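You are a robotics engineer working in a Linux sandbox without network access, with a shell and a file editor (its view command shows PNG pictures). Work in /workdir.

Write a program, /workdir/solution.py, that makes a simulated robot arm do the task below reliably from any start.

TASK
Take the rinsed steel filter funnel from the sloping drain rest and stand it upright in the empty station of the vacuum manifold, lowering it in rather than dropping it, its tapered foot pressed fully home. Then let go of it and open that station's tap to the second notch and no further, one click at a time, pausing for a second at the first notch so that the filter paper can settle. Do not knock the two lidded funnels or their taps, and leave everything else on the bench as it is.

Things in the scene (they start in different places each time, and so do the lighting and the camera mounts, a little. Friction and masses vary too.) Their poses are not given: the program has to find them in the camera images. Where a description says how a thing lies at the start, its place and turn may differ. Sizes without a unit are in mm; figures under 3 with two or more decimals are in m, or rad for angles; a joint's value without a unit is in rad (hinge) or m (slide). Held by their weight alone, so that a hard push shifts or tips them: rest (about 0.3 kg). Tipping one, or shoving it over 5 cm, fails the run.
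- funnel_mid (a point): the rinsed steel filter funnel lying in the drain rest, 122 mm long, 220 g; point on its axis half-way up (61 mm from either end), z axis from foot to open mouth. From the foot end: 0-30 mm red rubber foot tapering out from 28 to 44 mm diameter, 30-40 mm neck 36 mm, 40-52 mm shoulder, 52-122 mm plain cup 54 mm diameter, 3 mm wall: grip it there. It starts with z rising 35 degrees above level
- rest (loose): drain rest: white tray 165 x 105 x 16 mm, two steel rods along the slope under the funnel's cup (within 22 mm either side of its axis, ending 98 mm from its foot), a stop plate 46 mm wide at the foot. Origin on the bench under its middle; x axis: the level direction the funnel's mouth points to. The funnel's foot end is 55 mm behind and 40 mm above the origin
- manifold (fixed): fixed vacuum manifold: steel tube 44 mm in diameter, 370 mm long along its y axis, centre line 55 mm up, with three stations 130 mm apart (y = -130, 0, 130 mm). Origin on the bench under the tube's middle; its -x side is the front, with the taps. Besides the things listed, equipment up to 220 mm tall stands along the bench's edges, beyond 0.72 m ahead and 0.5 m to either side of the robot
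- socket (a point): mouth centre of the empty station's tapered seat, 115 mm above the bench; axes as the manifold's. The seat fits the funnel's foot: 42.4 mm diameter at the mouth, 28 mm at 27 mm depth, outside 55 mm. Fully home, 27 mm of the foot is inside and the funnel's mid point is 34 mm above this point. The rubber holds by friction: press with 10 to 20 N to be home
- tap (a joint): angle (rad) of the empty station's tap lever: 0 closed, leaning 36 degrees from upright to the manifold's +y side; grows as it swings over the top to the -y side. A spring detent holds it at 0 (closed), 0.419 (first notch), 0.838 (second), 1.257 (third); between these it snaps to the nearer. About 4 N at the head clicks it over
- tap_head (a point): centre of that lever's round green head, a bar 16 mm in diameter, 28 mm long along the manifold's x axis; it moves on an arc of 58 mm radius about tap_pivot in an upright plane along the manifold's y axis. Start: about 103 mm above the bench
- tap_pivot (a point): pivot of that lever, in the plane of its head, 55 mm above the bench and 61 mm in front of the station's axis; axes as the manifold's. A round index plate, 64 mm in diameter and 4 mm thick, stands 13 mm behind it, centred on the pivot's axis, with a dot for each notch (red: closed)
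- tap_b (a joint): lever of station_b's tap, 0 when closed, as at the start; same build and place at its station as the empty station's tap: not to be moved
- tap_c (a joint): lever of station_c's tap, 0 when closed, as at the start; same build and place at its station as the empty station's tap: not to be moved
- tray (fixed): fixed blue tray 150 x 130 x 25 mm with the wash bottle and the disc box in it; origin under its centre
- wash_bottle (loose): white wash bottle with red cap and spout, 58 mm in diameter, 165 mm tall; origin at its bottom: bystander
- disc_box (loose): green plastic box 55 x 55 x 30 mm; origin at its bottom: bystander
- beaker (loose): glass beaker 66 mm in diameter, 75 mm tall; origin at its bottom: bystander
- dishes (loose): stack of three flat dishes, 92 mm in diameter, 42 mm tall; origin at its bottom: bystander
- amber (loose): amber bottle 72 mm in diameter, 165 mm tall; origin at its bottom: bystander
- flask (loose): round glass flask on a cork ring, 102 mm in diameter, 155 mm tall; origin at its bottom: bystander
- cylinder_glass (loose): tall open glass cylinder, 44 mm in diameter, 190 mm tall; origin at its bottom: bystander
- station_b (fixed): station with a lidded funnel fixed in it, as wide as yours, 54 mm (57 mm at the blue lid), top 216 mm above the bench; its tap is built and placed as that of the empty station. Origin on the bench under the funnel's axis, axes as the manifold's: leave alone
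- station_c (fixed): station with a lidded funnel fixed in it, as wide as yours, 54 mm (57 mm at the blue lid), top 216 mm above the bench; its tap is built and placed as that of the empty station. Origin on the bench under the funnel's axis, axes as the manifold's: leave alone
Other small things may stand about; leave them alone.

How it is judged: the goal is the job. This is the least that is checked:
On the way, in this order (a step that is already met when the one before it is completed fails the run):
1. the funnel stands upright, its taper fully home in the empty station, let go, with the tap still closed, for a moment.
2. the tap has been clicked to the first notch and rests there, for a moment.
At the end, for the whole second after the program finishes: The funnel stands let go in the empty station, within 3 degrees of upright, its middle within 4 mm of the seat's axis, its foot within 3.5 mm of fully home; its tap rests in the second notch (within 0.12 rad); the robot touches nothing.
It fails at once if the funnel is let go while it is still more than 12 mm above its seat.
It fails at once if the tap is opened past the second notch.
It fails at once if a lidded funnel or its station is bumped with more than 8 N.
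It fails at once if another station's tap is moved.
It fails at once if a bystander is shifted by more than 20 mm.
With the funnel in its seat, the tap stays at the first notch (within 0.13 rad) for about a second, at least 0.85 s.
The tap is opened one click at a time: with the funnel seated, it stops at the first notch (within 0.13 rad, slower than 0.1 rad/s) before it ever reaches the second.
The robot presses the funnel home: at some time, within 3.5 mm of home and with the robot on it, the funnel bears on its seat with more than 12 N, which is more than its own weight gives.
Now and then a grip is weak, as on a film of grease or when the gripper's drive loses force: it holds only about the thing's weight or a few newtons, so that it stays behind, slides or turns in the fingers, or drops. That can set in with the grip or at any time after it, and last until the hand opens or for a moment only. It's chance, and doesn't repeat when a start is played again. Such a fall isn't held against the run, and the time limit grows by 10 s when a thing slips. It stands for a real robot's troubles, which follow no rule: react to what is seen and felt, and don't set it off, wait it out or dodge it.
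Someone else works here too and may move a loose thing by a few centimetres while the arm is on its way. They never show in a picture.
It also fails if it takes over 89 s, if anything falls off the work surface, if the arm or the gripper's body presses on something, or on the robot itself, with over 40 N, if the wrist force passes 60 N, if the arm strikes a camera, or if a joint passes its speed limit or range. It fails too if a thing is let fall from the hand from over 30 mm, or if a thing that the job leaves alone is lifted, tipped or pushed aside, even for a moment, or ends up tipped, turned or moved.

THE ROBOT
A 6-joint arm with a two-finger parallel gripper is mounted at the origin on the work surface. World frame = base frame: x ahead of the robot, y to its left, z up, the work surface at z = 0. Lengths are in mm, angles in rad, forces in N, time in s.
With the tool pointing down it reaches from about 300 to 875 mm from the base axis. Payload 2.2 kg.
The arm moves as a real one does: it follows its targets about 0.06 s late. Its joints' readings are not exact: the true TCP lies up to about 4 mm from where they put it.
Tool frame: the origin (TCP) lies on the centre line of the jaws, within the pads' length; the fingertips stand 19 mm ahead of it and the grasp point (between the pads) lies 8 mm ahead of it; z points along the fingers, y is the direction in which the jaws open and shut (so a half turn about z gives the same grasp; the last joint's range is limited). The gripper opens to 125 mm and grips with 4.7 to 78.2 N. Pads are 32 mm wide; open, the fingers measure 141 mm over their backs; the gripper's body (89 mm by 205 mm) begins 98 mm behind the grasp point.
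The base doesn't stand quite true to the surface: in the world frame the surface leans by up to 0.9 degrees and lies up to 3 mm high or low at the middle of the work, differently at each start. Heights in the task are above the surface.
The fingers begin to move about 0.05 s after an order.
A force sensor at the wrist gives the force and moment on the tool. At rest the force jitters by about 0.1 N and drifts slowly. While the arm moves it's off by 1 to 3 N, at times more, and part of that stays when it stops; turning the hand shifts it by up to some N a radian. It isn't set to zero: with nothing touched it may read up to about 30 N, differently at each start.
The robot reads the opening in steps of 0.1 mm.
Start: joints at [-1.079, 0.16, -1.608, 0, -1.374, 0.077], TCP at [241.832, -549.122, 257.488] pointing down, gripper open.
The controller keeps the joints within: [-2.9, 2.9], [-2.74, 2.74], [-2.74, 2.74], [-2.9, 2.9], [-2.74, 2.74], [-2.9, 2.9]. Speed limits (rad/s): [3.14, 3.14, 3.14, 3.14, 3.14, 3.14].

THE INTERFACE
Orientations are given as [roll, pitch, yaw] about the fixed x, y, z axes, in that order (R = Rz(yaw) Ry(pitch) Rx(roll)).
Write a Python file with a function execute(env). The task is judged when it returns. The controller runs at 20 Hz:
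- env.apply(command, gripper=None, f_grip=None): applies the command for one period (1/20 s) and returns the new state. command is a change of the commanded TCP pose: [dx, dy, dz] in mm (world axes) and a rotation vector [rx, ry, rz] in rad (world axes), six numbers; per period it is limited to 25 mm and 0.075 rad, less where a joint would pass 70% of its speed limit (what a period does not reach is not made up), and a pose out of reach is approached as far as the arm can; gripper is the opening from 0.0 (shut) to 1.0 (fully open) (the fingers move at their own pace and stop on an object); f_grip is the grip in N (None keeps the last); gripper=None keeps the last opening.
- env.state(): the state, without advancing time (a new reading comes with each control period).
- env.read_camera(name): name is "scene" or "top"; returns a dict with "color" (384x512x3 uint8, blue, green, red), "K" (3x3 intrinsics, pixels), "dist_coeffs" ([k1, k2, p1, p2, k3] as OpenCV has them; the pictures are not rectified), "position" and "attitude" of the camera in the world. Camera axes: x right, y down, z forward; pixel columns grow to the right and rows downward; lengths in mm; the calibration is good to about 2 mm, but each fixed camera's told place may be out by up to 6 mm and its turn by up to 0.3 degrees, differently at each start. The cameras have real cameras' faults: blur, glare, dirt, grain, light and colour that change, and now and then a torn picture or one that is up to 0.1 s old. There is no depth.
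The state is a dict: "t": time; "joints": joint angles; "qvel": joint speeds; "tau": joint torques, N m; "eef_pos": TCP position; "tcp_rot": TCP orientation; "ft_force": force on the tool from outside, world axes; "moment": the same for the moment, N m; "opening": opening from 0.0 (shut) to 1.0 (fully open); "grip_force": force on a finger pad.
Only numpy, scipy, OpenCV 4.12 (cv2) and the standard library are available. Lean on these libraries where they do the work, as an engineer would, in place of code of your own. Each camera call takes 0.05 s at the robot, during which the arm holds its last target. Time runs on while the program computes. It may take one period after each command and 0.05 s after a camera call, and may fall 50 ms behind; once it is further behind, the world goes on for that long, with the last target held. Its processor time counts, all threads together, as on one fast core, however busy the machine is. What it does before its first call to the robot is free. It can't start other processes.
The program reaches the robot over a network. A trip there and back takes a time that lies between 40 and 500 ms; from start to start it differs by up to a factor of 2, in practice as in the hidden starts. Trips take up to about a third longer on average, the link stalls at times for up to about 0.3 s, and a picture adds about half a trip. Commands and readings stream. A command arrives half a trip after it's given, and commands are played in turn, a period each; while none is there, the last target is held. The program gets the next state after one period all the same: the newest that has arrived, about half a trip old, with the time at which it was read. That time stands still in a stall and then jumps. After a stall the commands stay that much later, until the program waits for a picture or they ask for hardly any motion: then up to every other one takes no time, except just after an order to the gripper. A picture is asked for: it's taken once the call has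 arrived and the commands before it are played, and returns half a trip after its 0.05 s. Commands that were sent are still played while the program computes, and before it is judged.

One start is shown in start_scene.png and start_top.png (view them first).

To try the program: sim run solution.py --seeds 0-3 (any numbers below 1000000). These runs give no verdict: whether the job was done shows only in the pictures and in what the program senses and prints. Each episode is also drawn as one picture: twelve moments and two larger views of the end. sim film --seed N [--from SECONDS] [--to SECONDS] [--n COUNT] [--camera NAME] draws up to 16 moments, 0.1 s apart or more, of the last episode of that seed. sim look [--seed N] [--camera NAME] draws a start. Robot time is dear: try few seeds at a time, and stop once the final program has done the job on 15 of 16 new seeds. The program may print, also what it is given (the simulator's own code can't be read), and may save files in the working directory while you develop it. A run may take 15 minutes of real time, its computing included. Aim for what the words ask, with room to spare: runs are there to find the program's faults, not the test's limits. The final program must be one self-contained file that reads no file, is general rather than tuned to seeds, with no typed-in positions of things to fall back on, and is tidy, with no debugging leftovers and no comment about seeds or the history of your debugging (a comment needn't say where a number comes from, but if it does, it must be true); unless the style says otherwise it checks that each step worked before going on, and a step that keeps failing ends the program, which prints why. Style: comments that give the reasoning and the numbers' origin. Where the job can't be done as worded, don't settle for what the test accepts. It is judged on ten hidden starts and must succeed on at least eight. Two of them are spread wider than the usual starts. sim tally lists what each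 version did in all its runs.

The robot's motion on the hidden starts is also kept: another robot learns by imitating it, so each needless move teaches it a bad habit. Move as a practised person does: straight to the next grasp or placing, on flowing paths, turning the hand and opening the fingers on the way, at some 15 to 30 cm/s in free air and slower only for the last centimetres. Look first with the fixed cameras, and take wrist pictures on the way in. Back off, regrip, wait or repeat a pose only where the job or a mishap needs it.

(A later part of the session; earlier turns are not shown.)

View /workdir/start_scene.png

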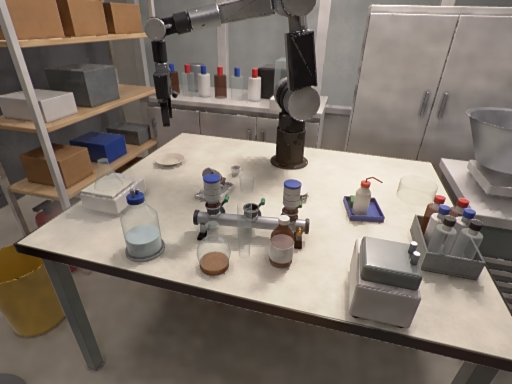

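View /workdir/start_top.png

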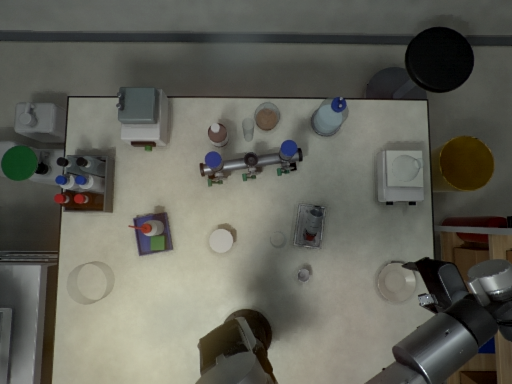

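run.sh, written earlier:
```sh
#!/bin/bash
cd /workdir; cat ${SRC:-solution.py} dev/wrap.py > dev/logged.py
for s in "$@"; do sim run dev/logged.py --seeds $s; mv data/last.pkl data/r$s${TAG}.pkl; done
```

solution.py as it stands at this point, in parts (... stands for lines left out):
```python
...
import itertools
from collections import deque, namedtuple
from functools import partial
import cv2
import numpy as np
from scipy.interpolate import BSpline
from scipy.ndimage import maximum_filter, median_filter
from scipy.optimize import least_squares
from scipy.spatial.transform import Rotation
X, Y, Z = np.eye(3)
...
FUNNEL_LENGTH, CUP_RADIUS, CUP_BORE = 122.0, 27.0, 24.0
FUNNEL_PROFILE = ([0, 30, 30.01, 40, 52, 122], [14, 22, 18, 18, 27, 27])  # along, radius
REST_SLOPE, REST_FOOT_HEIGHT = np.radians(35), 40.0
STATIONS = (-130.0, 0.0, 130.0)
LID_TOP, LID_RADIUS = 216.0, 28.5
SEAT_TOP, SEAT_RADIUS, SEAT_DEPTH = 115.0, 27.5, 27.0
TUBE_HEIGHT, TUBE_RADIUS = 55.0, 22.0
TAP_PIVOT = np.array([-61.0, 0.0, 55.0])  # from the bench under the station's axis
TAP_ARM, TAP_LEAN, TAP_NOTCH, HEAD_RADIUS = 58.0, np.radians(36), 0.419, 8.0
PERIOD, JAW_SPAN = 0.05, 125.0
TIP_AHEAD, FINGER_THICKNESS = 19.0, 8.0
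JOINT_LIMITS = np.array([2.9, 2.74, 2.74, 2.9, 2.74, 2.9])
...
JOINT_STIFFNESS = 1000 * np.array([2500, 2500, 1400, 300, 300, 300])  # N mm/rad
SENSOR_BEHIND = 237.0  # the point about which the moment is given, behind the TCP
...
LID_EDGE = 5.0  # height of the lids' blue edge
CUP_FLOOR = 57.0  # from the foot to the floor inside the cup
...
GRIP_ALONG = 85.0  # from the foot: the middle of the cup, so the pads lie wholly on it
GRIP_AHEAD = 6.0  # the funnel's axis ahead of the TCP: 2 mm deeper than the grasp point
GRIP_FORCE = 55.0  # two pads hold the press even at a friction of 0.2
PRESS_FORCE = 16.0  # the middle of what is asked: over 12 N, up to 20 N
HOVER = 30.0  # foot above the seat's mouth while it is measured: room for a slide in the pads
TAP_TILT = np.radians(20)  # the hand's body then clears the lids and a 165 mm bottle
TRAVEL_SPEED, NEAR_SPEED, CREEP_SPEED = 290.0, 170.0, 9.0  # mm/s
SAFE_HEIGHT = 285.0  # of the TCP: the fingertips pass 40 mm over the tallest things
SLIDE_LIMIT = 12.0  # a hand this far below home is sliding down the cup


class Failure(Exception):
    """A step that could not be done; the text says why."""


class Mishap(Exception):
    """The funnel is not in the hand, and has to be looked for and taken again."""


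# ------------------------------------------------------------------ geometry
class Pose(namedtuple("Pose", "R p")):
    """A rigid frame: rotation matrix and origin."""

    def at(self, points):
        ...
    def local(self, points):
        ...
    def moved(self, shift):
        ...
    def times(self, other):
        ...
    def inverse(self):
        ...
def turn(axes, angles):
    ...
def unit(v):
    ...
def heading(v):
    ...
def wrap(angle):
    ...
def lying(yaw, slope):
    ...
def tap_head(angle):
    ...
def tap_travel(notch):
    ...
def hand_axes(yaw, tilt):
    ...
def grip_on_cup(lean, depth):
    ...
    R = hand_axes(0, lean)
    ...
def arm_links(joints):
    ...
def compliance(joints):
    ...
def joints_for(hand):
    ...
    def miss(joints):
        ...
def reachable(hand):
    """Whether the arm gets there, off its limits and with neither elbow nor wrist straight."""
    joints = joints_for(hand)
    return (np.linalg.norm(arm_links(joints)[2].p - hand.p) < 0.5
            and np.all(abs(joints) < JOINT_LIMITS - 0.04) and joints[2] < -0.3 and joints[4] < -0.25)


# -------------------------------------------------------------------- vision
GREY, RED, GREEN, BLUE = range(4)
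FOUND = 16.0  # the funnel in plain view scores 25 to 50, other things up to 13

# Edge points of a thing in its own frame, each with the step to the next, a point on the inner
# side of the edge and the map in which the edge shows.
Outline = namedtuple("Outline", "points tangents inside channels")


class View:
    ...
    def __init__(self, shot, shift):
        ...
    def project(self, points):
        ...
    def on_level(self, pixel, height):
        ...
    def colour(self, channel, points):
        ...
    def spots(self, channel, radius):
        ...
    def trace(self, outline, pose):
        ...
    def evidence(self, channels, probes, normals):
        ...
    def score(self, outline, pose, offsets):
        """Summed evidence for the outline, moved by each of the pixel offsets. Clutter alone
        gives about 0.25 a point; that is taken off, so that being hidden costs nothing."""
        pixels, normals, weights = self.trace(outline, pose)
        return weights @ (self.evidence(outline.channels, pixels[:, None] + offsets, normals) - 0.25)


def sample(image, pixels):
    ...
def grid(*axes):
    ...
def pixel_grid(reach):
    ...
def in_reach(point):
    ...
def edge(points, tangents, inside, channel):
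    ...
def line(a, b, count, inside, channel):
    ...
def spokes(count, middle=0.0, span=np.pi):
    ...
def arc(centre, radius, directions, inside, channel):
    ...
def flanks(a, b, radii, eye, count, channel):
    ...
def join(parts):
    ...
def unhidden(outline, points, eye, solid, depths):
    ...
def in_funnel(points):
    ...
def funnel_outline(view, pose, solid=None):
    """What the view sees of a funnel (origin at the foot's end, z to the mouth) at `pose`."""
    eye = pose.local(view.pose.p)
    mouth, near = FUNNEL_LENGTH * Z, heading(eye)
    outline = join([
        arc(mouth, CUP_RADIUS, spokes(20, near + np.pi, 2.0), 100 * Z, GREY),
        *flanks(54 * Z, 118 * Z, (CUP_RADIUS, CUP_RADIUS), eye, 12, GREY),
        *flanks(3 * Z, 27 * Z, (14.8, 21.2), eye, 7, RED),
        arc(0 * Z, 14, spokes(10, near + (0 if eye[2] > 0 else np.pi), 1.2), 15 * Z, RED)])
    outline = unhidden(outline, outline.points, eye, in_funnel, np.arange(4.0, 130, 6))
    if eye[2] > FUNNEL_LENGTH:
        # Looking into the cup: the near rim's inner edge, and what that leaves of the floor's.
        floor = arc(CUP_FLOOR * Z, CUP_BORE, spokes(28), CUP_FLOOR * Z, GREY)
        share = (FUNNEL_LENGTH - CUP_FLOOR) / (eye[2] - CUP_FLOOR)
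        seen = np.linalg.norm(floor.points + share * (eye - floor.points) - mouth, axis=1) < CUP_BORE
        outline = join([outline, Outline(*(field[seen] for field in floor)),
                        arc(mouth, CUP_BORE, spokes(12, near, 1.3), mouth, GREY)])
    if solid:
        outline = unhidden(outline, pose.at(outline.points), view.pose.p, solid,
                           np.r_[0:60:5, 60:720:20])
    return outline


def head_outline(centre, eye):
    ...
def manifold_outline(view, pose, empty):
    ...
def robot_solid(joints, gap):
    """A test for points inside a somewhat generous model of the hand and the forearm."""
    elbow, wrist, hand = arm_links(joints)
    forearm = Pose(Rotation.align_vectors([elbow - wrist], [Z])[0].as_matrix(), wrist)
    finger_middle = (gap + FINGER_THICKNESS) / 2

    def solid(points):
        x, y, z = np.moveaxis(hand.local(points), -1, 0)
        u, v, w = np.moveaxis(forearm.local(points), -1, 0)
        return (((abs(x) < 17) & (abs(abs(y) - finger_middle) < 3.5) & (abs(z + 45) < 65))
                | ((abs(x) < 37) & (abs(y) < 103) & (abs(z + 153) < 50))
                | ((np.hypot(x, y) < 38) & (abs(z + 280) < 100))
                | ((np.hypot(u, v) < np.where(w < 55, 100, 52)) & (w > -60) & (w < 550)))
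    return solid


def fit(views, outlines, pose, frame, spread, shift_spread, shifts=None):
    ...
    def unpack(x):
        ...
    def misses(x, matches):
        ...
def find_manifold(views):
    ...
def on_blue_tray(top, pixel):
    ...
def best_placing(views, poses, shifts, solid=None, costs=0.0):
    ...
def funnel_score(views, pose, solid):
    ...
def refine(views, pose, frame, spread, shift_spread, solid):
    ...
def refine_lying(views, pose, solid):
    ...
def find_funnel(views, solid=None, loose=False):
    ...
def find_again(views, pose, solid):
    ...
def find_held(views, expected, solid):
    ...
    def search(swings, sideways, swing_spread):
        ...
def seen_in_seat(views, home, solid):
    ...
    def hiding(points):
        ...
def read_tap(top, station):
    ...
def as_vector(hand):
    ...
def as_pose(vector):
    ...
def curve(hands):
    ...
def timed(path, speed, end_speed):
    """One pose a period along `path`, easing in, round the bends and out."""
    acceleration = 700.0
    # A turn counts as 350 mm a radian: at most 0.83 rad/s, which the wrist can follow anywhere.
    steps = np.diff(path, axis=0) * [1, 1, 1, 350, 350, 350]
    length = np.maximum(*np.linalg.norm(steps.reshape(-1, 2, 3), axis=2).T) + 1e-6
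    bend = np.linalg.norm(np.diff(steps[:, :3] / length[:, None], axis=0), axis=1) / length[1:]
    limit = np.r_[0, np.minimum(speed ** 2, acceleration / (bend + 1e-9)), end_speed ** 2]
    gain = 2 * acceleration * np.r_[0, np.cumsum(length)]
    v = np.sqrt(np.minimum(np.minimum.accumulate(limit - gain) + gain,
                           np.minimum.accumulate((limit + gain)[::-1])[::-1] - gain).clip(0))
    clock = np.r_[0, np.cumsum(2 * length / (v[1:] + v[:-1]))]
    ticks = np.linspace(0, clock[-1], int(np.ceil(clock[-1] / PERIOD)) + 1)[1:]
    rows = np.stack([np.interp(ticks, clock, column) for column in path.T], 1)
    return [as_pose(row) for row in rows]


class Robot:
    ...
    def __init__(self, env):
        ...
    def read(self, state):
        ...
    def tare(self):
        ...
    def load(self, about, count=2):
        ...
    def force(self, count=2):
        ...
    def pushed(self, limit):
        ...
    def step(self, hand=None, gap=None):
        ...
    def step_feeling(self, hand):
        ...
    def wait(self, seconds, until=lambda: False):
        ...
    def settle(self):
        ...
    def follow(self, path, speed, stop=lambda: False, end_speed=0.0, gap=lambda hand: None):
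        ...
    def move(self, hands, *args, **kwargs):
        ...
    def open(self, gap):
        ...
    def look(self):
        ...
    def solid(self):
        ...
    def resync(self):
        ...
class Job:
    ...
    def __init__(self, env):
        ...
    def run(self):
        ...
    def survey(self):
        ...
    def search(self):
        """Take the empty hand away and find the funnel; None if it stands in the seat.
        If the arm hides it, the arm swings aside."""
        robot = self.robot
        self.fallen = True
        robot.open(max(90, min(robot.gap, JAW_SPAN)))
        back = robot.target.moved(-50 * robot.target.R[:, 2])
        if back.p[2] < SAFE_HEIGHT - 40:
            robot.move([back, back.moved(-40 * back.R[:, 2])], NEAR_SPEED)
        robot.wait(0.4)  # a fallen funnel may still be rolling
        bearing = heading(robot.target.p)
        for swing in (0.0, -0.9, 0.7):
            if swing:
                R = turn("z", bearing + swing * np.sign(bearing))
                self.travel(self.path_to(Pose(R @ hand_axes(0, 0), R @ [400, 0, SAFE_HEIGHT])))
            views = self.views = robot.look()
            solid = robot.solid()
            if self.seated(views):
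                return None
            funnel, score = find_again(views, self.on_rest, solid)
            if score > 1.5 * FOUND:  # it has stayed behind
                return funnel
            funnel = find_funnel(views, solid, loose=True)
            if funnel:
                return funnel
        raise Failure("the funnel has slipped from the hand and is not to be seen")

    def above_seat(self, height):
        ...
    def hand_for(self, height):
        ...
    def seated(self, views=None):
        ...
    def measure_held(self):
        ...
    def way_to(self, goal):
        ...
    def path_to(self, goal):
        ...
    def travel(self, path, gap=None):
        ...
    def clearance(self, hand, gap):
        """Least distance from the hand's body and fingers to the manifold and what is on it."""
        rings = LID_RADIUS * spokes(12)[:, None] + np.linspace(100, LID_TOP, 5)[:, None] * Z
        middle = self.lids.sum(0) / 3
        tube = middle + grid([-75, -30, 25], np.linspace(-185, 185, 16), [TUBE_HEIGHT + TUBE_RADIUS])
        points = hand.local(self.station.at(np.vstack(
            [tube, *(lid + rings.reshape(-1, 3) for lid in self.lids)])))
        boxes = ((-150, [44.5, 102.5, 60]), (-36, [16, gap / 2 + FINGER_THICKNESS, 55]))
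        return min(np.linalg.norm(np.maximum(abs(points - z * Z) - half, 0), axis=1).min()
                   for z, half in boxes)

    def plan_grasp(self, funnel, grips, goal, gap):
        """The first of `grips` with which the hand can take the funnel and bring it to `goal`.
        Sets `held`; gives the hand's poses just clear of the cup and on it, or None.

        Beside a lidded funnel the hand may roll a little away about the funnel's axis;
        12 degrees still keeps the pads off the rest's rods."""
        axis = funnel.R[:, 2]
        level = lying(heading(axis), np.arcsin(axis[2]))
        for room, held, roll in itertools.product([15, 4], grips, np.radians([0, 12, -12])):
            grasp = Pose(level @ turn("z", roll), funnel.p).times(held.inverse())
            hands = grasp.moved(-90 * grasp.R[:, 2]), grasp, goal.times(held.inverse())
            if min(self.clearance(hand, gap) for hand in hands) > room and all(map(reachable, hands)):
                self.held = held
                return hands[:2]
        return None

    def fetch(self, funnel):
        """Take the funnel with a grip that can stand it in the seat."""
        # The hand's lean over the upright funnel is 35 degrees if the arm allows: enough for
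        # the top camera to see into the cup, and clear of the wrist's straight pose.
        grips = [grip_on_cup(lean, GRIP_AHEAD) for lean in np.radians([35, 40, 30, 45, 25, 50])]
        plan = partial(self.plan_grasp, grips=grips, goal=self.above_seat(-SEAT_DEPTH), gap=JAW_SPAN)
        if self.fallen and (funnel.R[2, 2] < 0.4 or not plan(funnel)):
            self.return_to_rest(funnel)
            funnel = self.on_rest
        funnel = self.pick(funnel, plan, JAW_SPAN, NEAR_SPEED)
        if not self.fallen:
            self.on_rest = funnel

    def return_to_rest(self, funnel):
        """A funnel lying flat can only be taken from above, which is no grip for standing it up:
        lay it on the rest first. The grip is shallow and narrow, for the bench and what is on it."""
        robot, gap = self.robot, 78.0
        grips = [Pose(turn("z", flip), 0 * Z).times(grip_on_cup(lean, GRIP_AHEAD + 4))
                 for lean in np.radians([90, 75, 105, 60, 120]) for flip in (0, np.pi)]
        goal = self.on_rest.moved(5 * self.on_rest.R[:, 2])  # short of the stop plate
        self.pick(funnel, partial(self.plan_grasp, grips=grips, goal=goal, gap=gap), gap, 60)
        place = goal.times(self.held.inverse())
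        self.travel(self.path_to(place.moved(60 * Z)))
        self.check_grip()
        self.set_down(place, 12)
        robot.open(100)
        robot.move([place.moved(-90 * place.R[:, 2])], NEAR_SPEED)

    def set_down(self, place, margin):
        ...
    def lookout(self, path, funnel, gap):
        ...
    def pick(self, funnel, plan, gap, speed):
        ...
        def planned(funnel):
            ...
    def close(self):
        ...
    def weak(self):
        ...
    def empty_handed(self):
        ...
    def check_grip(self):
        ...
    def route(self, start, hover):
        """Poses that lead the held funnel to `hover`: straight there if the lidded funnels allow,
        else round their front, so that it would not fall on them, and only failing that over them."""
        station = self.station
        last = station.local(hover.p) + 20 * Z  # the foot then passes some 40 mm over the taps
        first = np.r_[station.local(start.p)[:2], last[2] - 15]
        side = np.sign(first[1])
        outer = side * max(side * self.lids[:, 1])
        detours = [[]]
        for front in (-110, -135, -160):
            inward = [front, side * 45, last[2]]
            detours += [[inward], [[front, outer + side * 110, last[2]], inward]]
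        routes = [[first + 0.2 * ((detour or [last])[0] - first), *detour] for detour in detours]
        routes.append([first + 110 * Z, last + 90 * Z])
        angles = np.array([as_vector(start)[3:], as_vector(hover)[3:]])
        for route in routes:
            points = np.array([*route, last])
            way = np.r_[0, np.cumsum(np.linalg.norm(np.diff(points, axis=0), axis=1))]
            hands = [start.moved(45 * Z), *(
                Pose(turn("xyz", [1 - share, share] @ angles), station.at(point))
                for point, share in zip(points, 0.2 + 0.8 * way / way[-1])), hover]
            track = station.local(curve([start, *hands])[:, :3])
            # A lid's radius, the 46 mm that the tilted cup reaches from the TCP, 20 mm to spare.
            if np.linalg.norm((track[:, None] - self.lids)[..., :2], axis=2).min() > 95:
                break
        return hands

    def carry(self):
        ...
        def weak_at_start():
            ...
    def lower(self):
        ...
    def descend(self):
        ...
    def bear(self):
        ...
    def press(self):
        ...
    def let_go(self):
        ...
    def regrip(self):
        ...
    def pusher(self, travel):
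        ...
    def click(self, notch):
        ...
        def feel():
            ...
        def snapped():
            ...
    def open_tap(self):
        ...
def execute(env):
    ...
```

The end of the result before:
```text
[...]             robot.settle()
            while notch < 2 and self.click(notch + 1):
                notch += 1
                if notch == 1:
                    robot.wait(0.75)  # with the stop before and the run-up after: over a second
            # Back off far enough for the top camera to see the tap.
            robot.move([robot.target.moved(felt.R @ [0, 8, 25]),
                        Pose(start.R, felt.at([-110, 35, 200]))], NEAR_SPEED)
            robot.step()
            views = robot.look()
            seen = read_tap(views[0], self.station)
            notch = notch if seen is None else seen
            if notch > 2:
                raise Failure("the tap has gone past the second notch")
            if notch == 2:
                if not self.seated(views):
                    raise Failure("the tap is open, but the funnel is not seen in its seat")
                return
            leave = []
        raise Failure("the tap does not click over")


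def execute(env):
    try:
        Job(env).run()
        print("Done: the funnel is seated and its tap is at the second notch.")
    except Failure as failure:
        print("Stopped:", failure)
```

```bash
cd /workdir && python3 - <<'E'
s=open('solution.py').read()
def r(a,b):
    global s
    assert s.count(a)==1,a
    s=s.replace(a,b)
r('''    return (np.linalg.norm(arm_links(joints)[2].p - hand.p) < 0.5
            and np.all(abs(joints) < JOINT_LIMITS - 0.04) and joints[2] < -0.3 and joints[4] < -0.25)''',
'''    return (np.linalg.norm(arm_links(joints)[2].p - hand.p) < 0.5
            and np.all(abs(joints) < JOINT_LIMITS - 0.04)
            and joints[2] < -0.3 and joints[4] < -0.25)''')
r('''        """Summed evidence for the outline, moved by each of the pixel offsets. Clutter alone
        gives about 0.25 a point; that is taken off, so that being hidden costs nothing."""
        pixels, normals, weights = self.trace(outline, pose)
        return weights @ (self.evidence(outline.channels, pixels[:, None] + offsets, normals) - 0.25)''',
'''        """Summed evidence for the outline, moved by each of the pixel offsets. An allowance of
        0.25 a point for clutter is taken off, so that being hidden costs nothing."""
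        pixels, normals, weights = self.trace(outline, pose)
        evidence = self.evidence(outline.channels, pixels[:, None] + offsets, normals)
        return weights @ (evidence - 0.25)''')
r('''        seen = np.linalg.norm(floor.points + share * (eye - floor.points) - mouth, axis=1) < CUP_BORE
''','''        at_mouth = floor.points + share * (eye - floor.points)
        seen = np.linalg.norm(at_mouth - mouth, axis=1) < CUP_BORE
''')
r('''        tube = middle + grid([-75, -30, 25], np.linspace(-185, 185, 16), [TUBE_HEIGHT + TUBE_RADIUS])
''','''        tube = middle + grid([-75, -30, 25], np.linspace(-185, 185, 16),
                             [TUBE_HEIGHT + TUBE_RADIUS])
''')
r('''            if min(self.clearance(hand, gap) for hand in hands) > room and all(map(reachable, hands)):
''','''            clear = min(self.clearance(hand, gap) for hand in hands) > room
            if clear and all(map(reachable, hands)):
''')
r('''        plan = partial(self.plan_grasp, grips=grips, goal=self.above_seat(-SEAT_DEPTH), gap=JAW_SPAN)
''','''        home = self.above_seat(-SEAT_DEPTH)
        plan = partial(self.plan_grasp, grips=grips, goal=home, gap=JAW_SPAN)
''')
r('''        """A funnel lying flat can only be taken from above, which is no grip for standing it up:
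        lay it on the rest first. The grip is shallow and narrow, for the bench and what is on it."""''',
'''        """A funnel lying flat can only be taken from above, which is no grip for standing it up:
        lay it on the rest first. The grip is shallow and narrow, to keep off the bench and what
        is on it."""''')
r('''        """Poses that lead the held funnel to `hover`: straight there if the lidded funnels allow,
        else round their front, so that it would not fall on them, and only failing that over them."""''',
'''        """Poses that lead the held funnel to `hover`: straight there if the lidded funnels allow,
        else round their front, so that it would not fall on them, and only failing that over
        them."""''')
r('''"""A test for points inside a somewhat generous model of the hand and the forearm."""''',
'''"""A test for points inside the hand or the forearm, as boxes and cylinders. The sizes are
    from the description where it gives them, else judged from the pictures."""''')
r('''"""The funnel is not in the hand, and has to be looked for and taken again."""''',
'''"""The funnel is not safely in the hand: it has to be looked for and taken again."""''')
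r('''    # A turn counts as 350 mm a radian: at most 0.83 rad/s, which the wrist can follow anywhere.''',
'''    # A turn counts as 350 mm a radian: at most 0.83 rad/s, well under the joints' limit.''')
r('''the funnel in plain view scores 25 to 50, other things up to 13''','''in trials the funnel in plain view scored 24 to 47, other things up to 13''')
r("robot.open(max(90, min(robot.gap, JAW_SPAN)))","robot.open(np.clip(robot.gap, 90, JAW_SPAN))")
open('solution.py','w').write(s)
E
awk 'length>100{print FILENAME": "FNR}' solution.py; python3 -m pyflakes solution.py 2>&1 | head; sim run solution.py --seeds 200-203
```

```text
seed 200: ran (16.62 s, 0.39 s of it while the program computed)
  peaks (forces smoothed over 0.04 s; joint_speed as a share of its limit): {'wrist_N': 13.85, 'joint_speed': 0.32}
  printed:
    Done: the funnel is seated and its tap is at the second notch.
seed 201: ran (15.79 s, 0.41 s of it while the program computed)
  peaks (forces smoothed over 0.04 s; joint_speed as a share of its limit): {'wrist_N': 16.28, 'joint_speed': 0.28}
  printed:
    Done: the funnel is seated and its tap is at the second notch.
seed 202: ran (18.14 s, 0.51 s of it while the program computed)
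  peaks (forces smoothed over 0.04 s; joint_speed as a share of its limit): {'wrist_N': 13.37, 'joint_speed': 0.29}
  printed:
    Done: the funnel is seated and its tap is at the second notch.
seed 203: ran (16.82 s, 0.45 s of it while the program computed)
  peaks (forces smoothed over 0.04 s; joint_speed as a share of its limit): {'wrist_N': 21.25, 'joint_speed': 0.33}
  printed:
    Done: the funnel is seated and its tap is at the second notch.
seed 200 drawn, picture: /workdir/pics/film_52_200.png
seed 201 drawn, picture: /workdir/pics/film_52_201.png
seed 202 drawn, picture: /workdir/pics/film_52_202.png
seed 203 drawn, picture: /workdir/pics/film_52_203.png
4 run
```

View /workdir/pics/film_52_203.png

```bash
cd /workdir && cat dev/run.sh dev/wrap.py dev/h3.py; sim tally | tail -30
```

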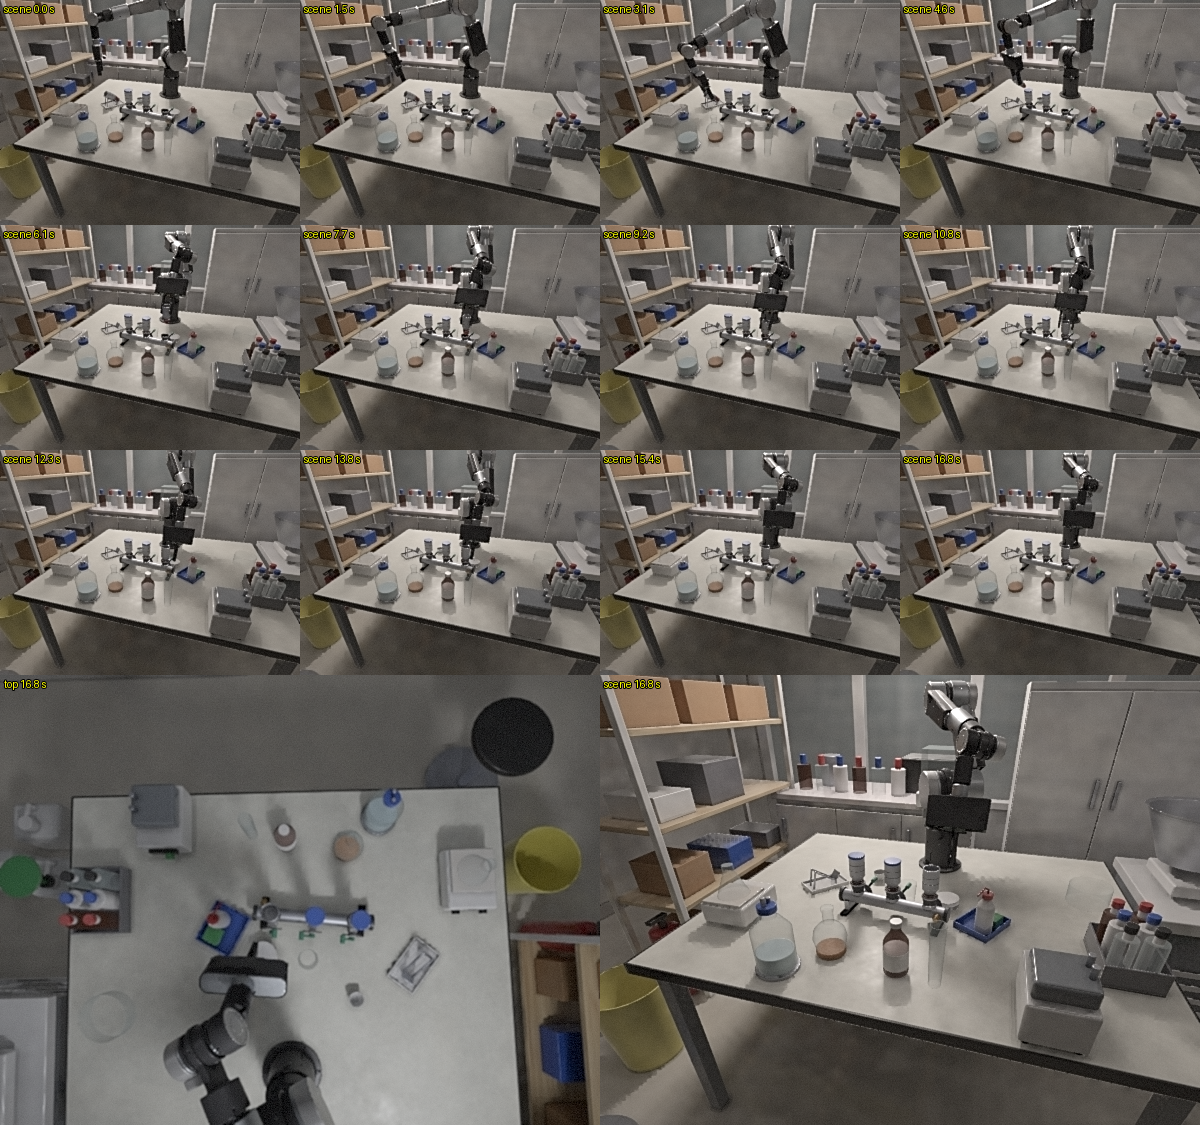

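```text
#!/bin/bash
cd /workdir; cat ${SRC:-solution.py} dev/wrap.py > dev/logged.py
for s in "$@"; do sim run dev/logged.py --seeds $s; mv data/last.pkl data/r$s${TAG}.pkl; done

_execute = execute
def execute(env):
    import pickle, os, traceback
    mode = open('/workdir/dev/fault.txt').read().split()
    class W:
        log=[]; shots=[]; n=None; over=False
        def state(s): return env.state()
        def apply(s,c,g=None,f=None):
            if mode and not s.over:
                # emulated fault: mode, periods after the grip, duration
                if s.n is None and s.log and s.log[-1][2]['grip_force']>20: s.n=0
                if s.n is not None:
                    s.n+=1; k=s.n-int(mode[1])
                    if g is not None and g>0.5: s.over=True
                    elif 0<=k<int(mode[2]):
                        if mode[0]=='weak': f=4.7
                        else: g=float(mode[3])/125
                    elif k==int(mode[2]): g=0.0; s.over=True
            r=env.apply(c,g,f); s.log.append((np.array(c),g,r)); return r
        def read_camera(s,n):
            c=env.read_camera(n); s.shots.append((n,c,env.state())); return c
    w=W()
    try: _execute(w)
    except Exception: print(traceback.format_exc())
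    pickle.dump((w.log,w.shots),open('/workdir/data/last.pkl','wb'))
import sys; sys.path.insert(0,'dev'); sys.path.insert(0,'.')
from held import *
log,shots=pickle.load(open(f'data/r{sys.argv[1]}.pkl','rb'))
vs=[View(shots[i][1],(0,0)) for i in (0,1)];M,e=find_manifold(vs);sh=[v.shift for v in vs]
s=shots[5][2];H=Pose(turn('xyz',s['tcp_rot']),s['eef_pos']);so=robot_solid(s['joints'],54)
G=H.at(6*Z);ex=Pose(M.R,G-85*M.R[:,2])
hs=[View(shots[4+i][1],sh[i]) for i in (0,1)];P,_=find_held(hs,ex,so);print(M.local(P.p))
rows=[]
for i in (0,1):
    v=hs[i]
    r=[draw(shots[i][1],vs[i],[(M,manifold_outline(vs[i],M,e),(0,255,255))],ex.at(45*Z),24,11),draw(shots[4+i][1],v,[],ex.at(45*Z),24,11),
     draw(shots[4+i][1],v,[(P,funnel_outline(v,P,so),(0,255,255))],ex.at(45*Z),24,11)]
    rows.append(np.hstack(r))
cv2.imwrite('pics/a.png',np.vstack(rows))
np.set_printoptions(precision=1)
F0=np.r_[s['ft_force'],s['moment']*1e3]
for c,g,x in log:
    if x['t']>s['t']+.6:
        H=Pose(turn('xyz',x['tcp_rot']),x['eef_pos']);L=np.r_[x['ft_force'],x['moment']*1e3]-F0;foot=H.at(6*Z)-85*Z
        m=L[3:]+np.cross(H.at(-237*Z)-foot,L[:3])
        if np.linalg.norm(L[:3])>2.5: print(round(x['t'],2),M.local(foot)-[0,e,88],L[:3],m,np.cross(Z,m)[:2]/L[2])
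versions 1-6: 19 runs
version 7, dev/logged.py: 1 runs, on seeds 1; peak wrist force 14 N, highest fall 0 mm, largest shift of a thing to be left alone 5 mm
version 8, dev/logged.py: 1 runs, on seeds 2; peak wrist force 16 N, highest fall 0 mm, largest shift of a thing to be left alone 9 mm
version 9, dev/logged.py: 11 runs, on seeds 3-8,11,14,32,35,116; peak wrist force 18 N, highest fall 0 mm, largest shift of a thing to be left alone 8 mm
version 10, dev/logged.py: 6 runs, on seeds 9-10,12,41,77,97; peak wrist force 47 N, highest fall 54 mm, largest shift of a thing to be left alone 69 mm
version 11, dev/logged.py: 1 runs, on seeds 12; peak wrist force 16 N, highest fall 49 mm, largest shift of a thing to be left alone 83 mm
version 12, dev/logged.py: 1 runs, on seeds 13; peak wrist force 14 N, highest fall 0 mm, largest shift of a thing to be left alone 3 mm
version 13, dev/logged.py: 1 runs, on seeds 13; peak wrist force 14 N, highest fall 0 mm, largest shift of a thing to be left alone 3 mm
version 14, dev/logged.py: 1 runs, on seeds 15; peak wrist force 16 N, highest fall 0 mm, largest shift of a thing to be left alone 4 mm
version 15, dev/logged.py: 3 runs, on seeds 8,15,17; peak wrist force 36 N, highest fall 12 mm, largest shift of a thing to be left alone 8 mm
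version 16, dev/logged.py: 2 runs, on seeds 17-18; peak wrist force 39 N, highest fall 12 mm, largest shift of a thing to be left alone 8 mm
version 17, dev/logged.py: 1 runs, on seeds 19; peak wrist force 14 N, highest fall 0 mm, largest shift of a thing to be left alone 9 mm
version 18, solution.py as it stands: 4 runs, on seeds 200-203; peak wrist force 21 N, highest fall 0 mm, largest shift of a thing to be left alone 6 mm
```

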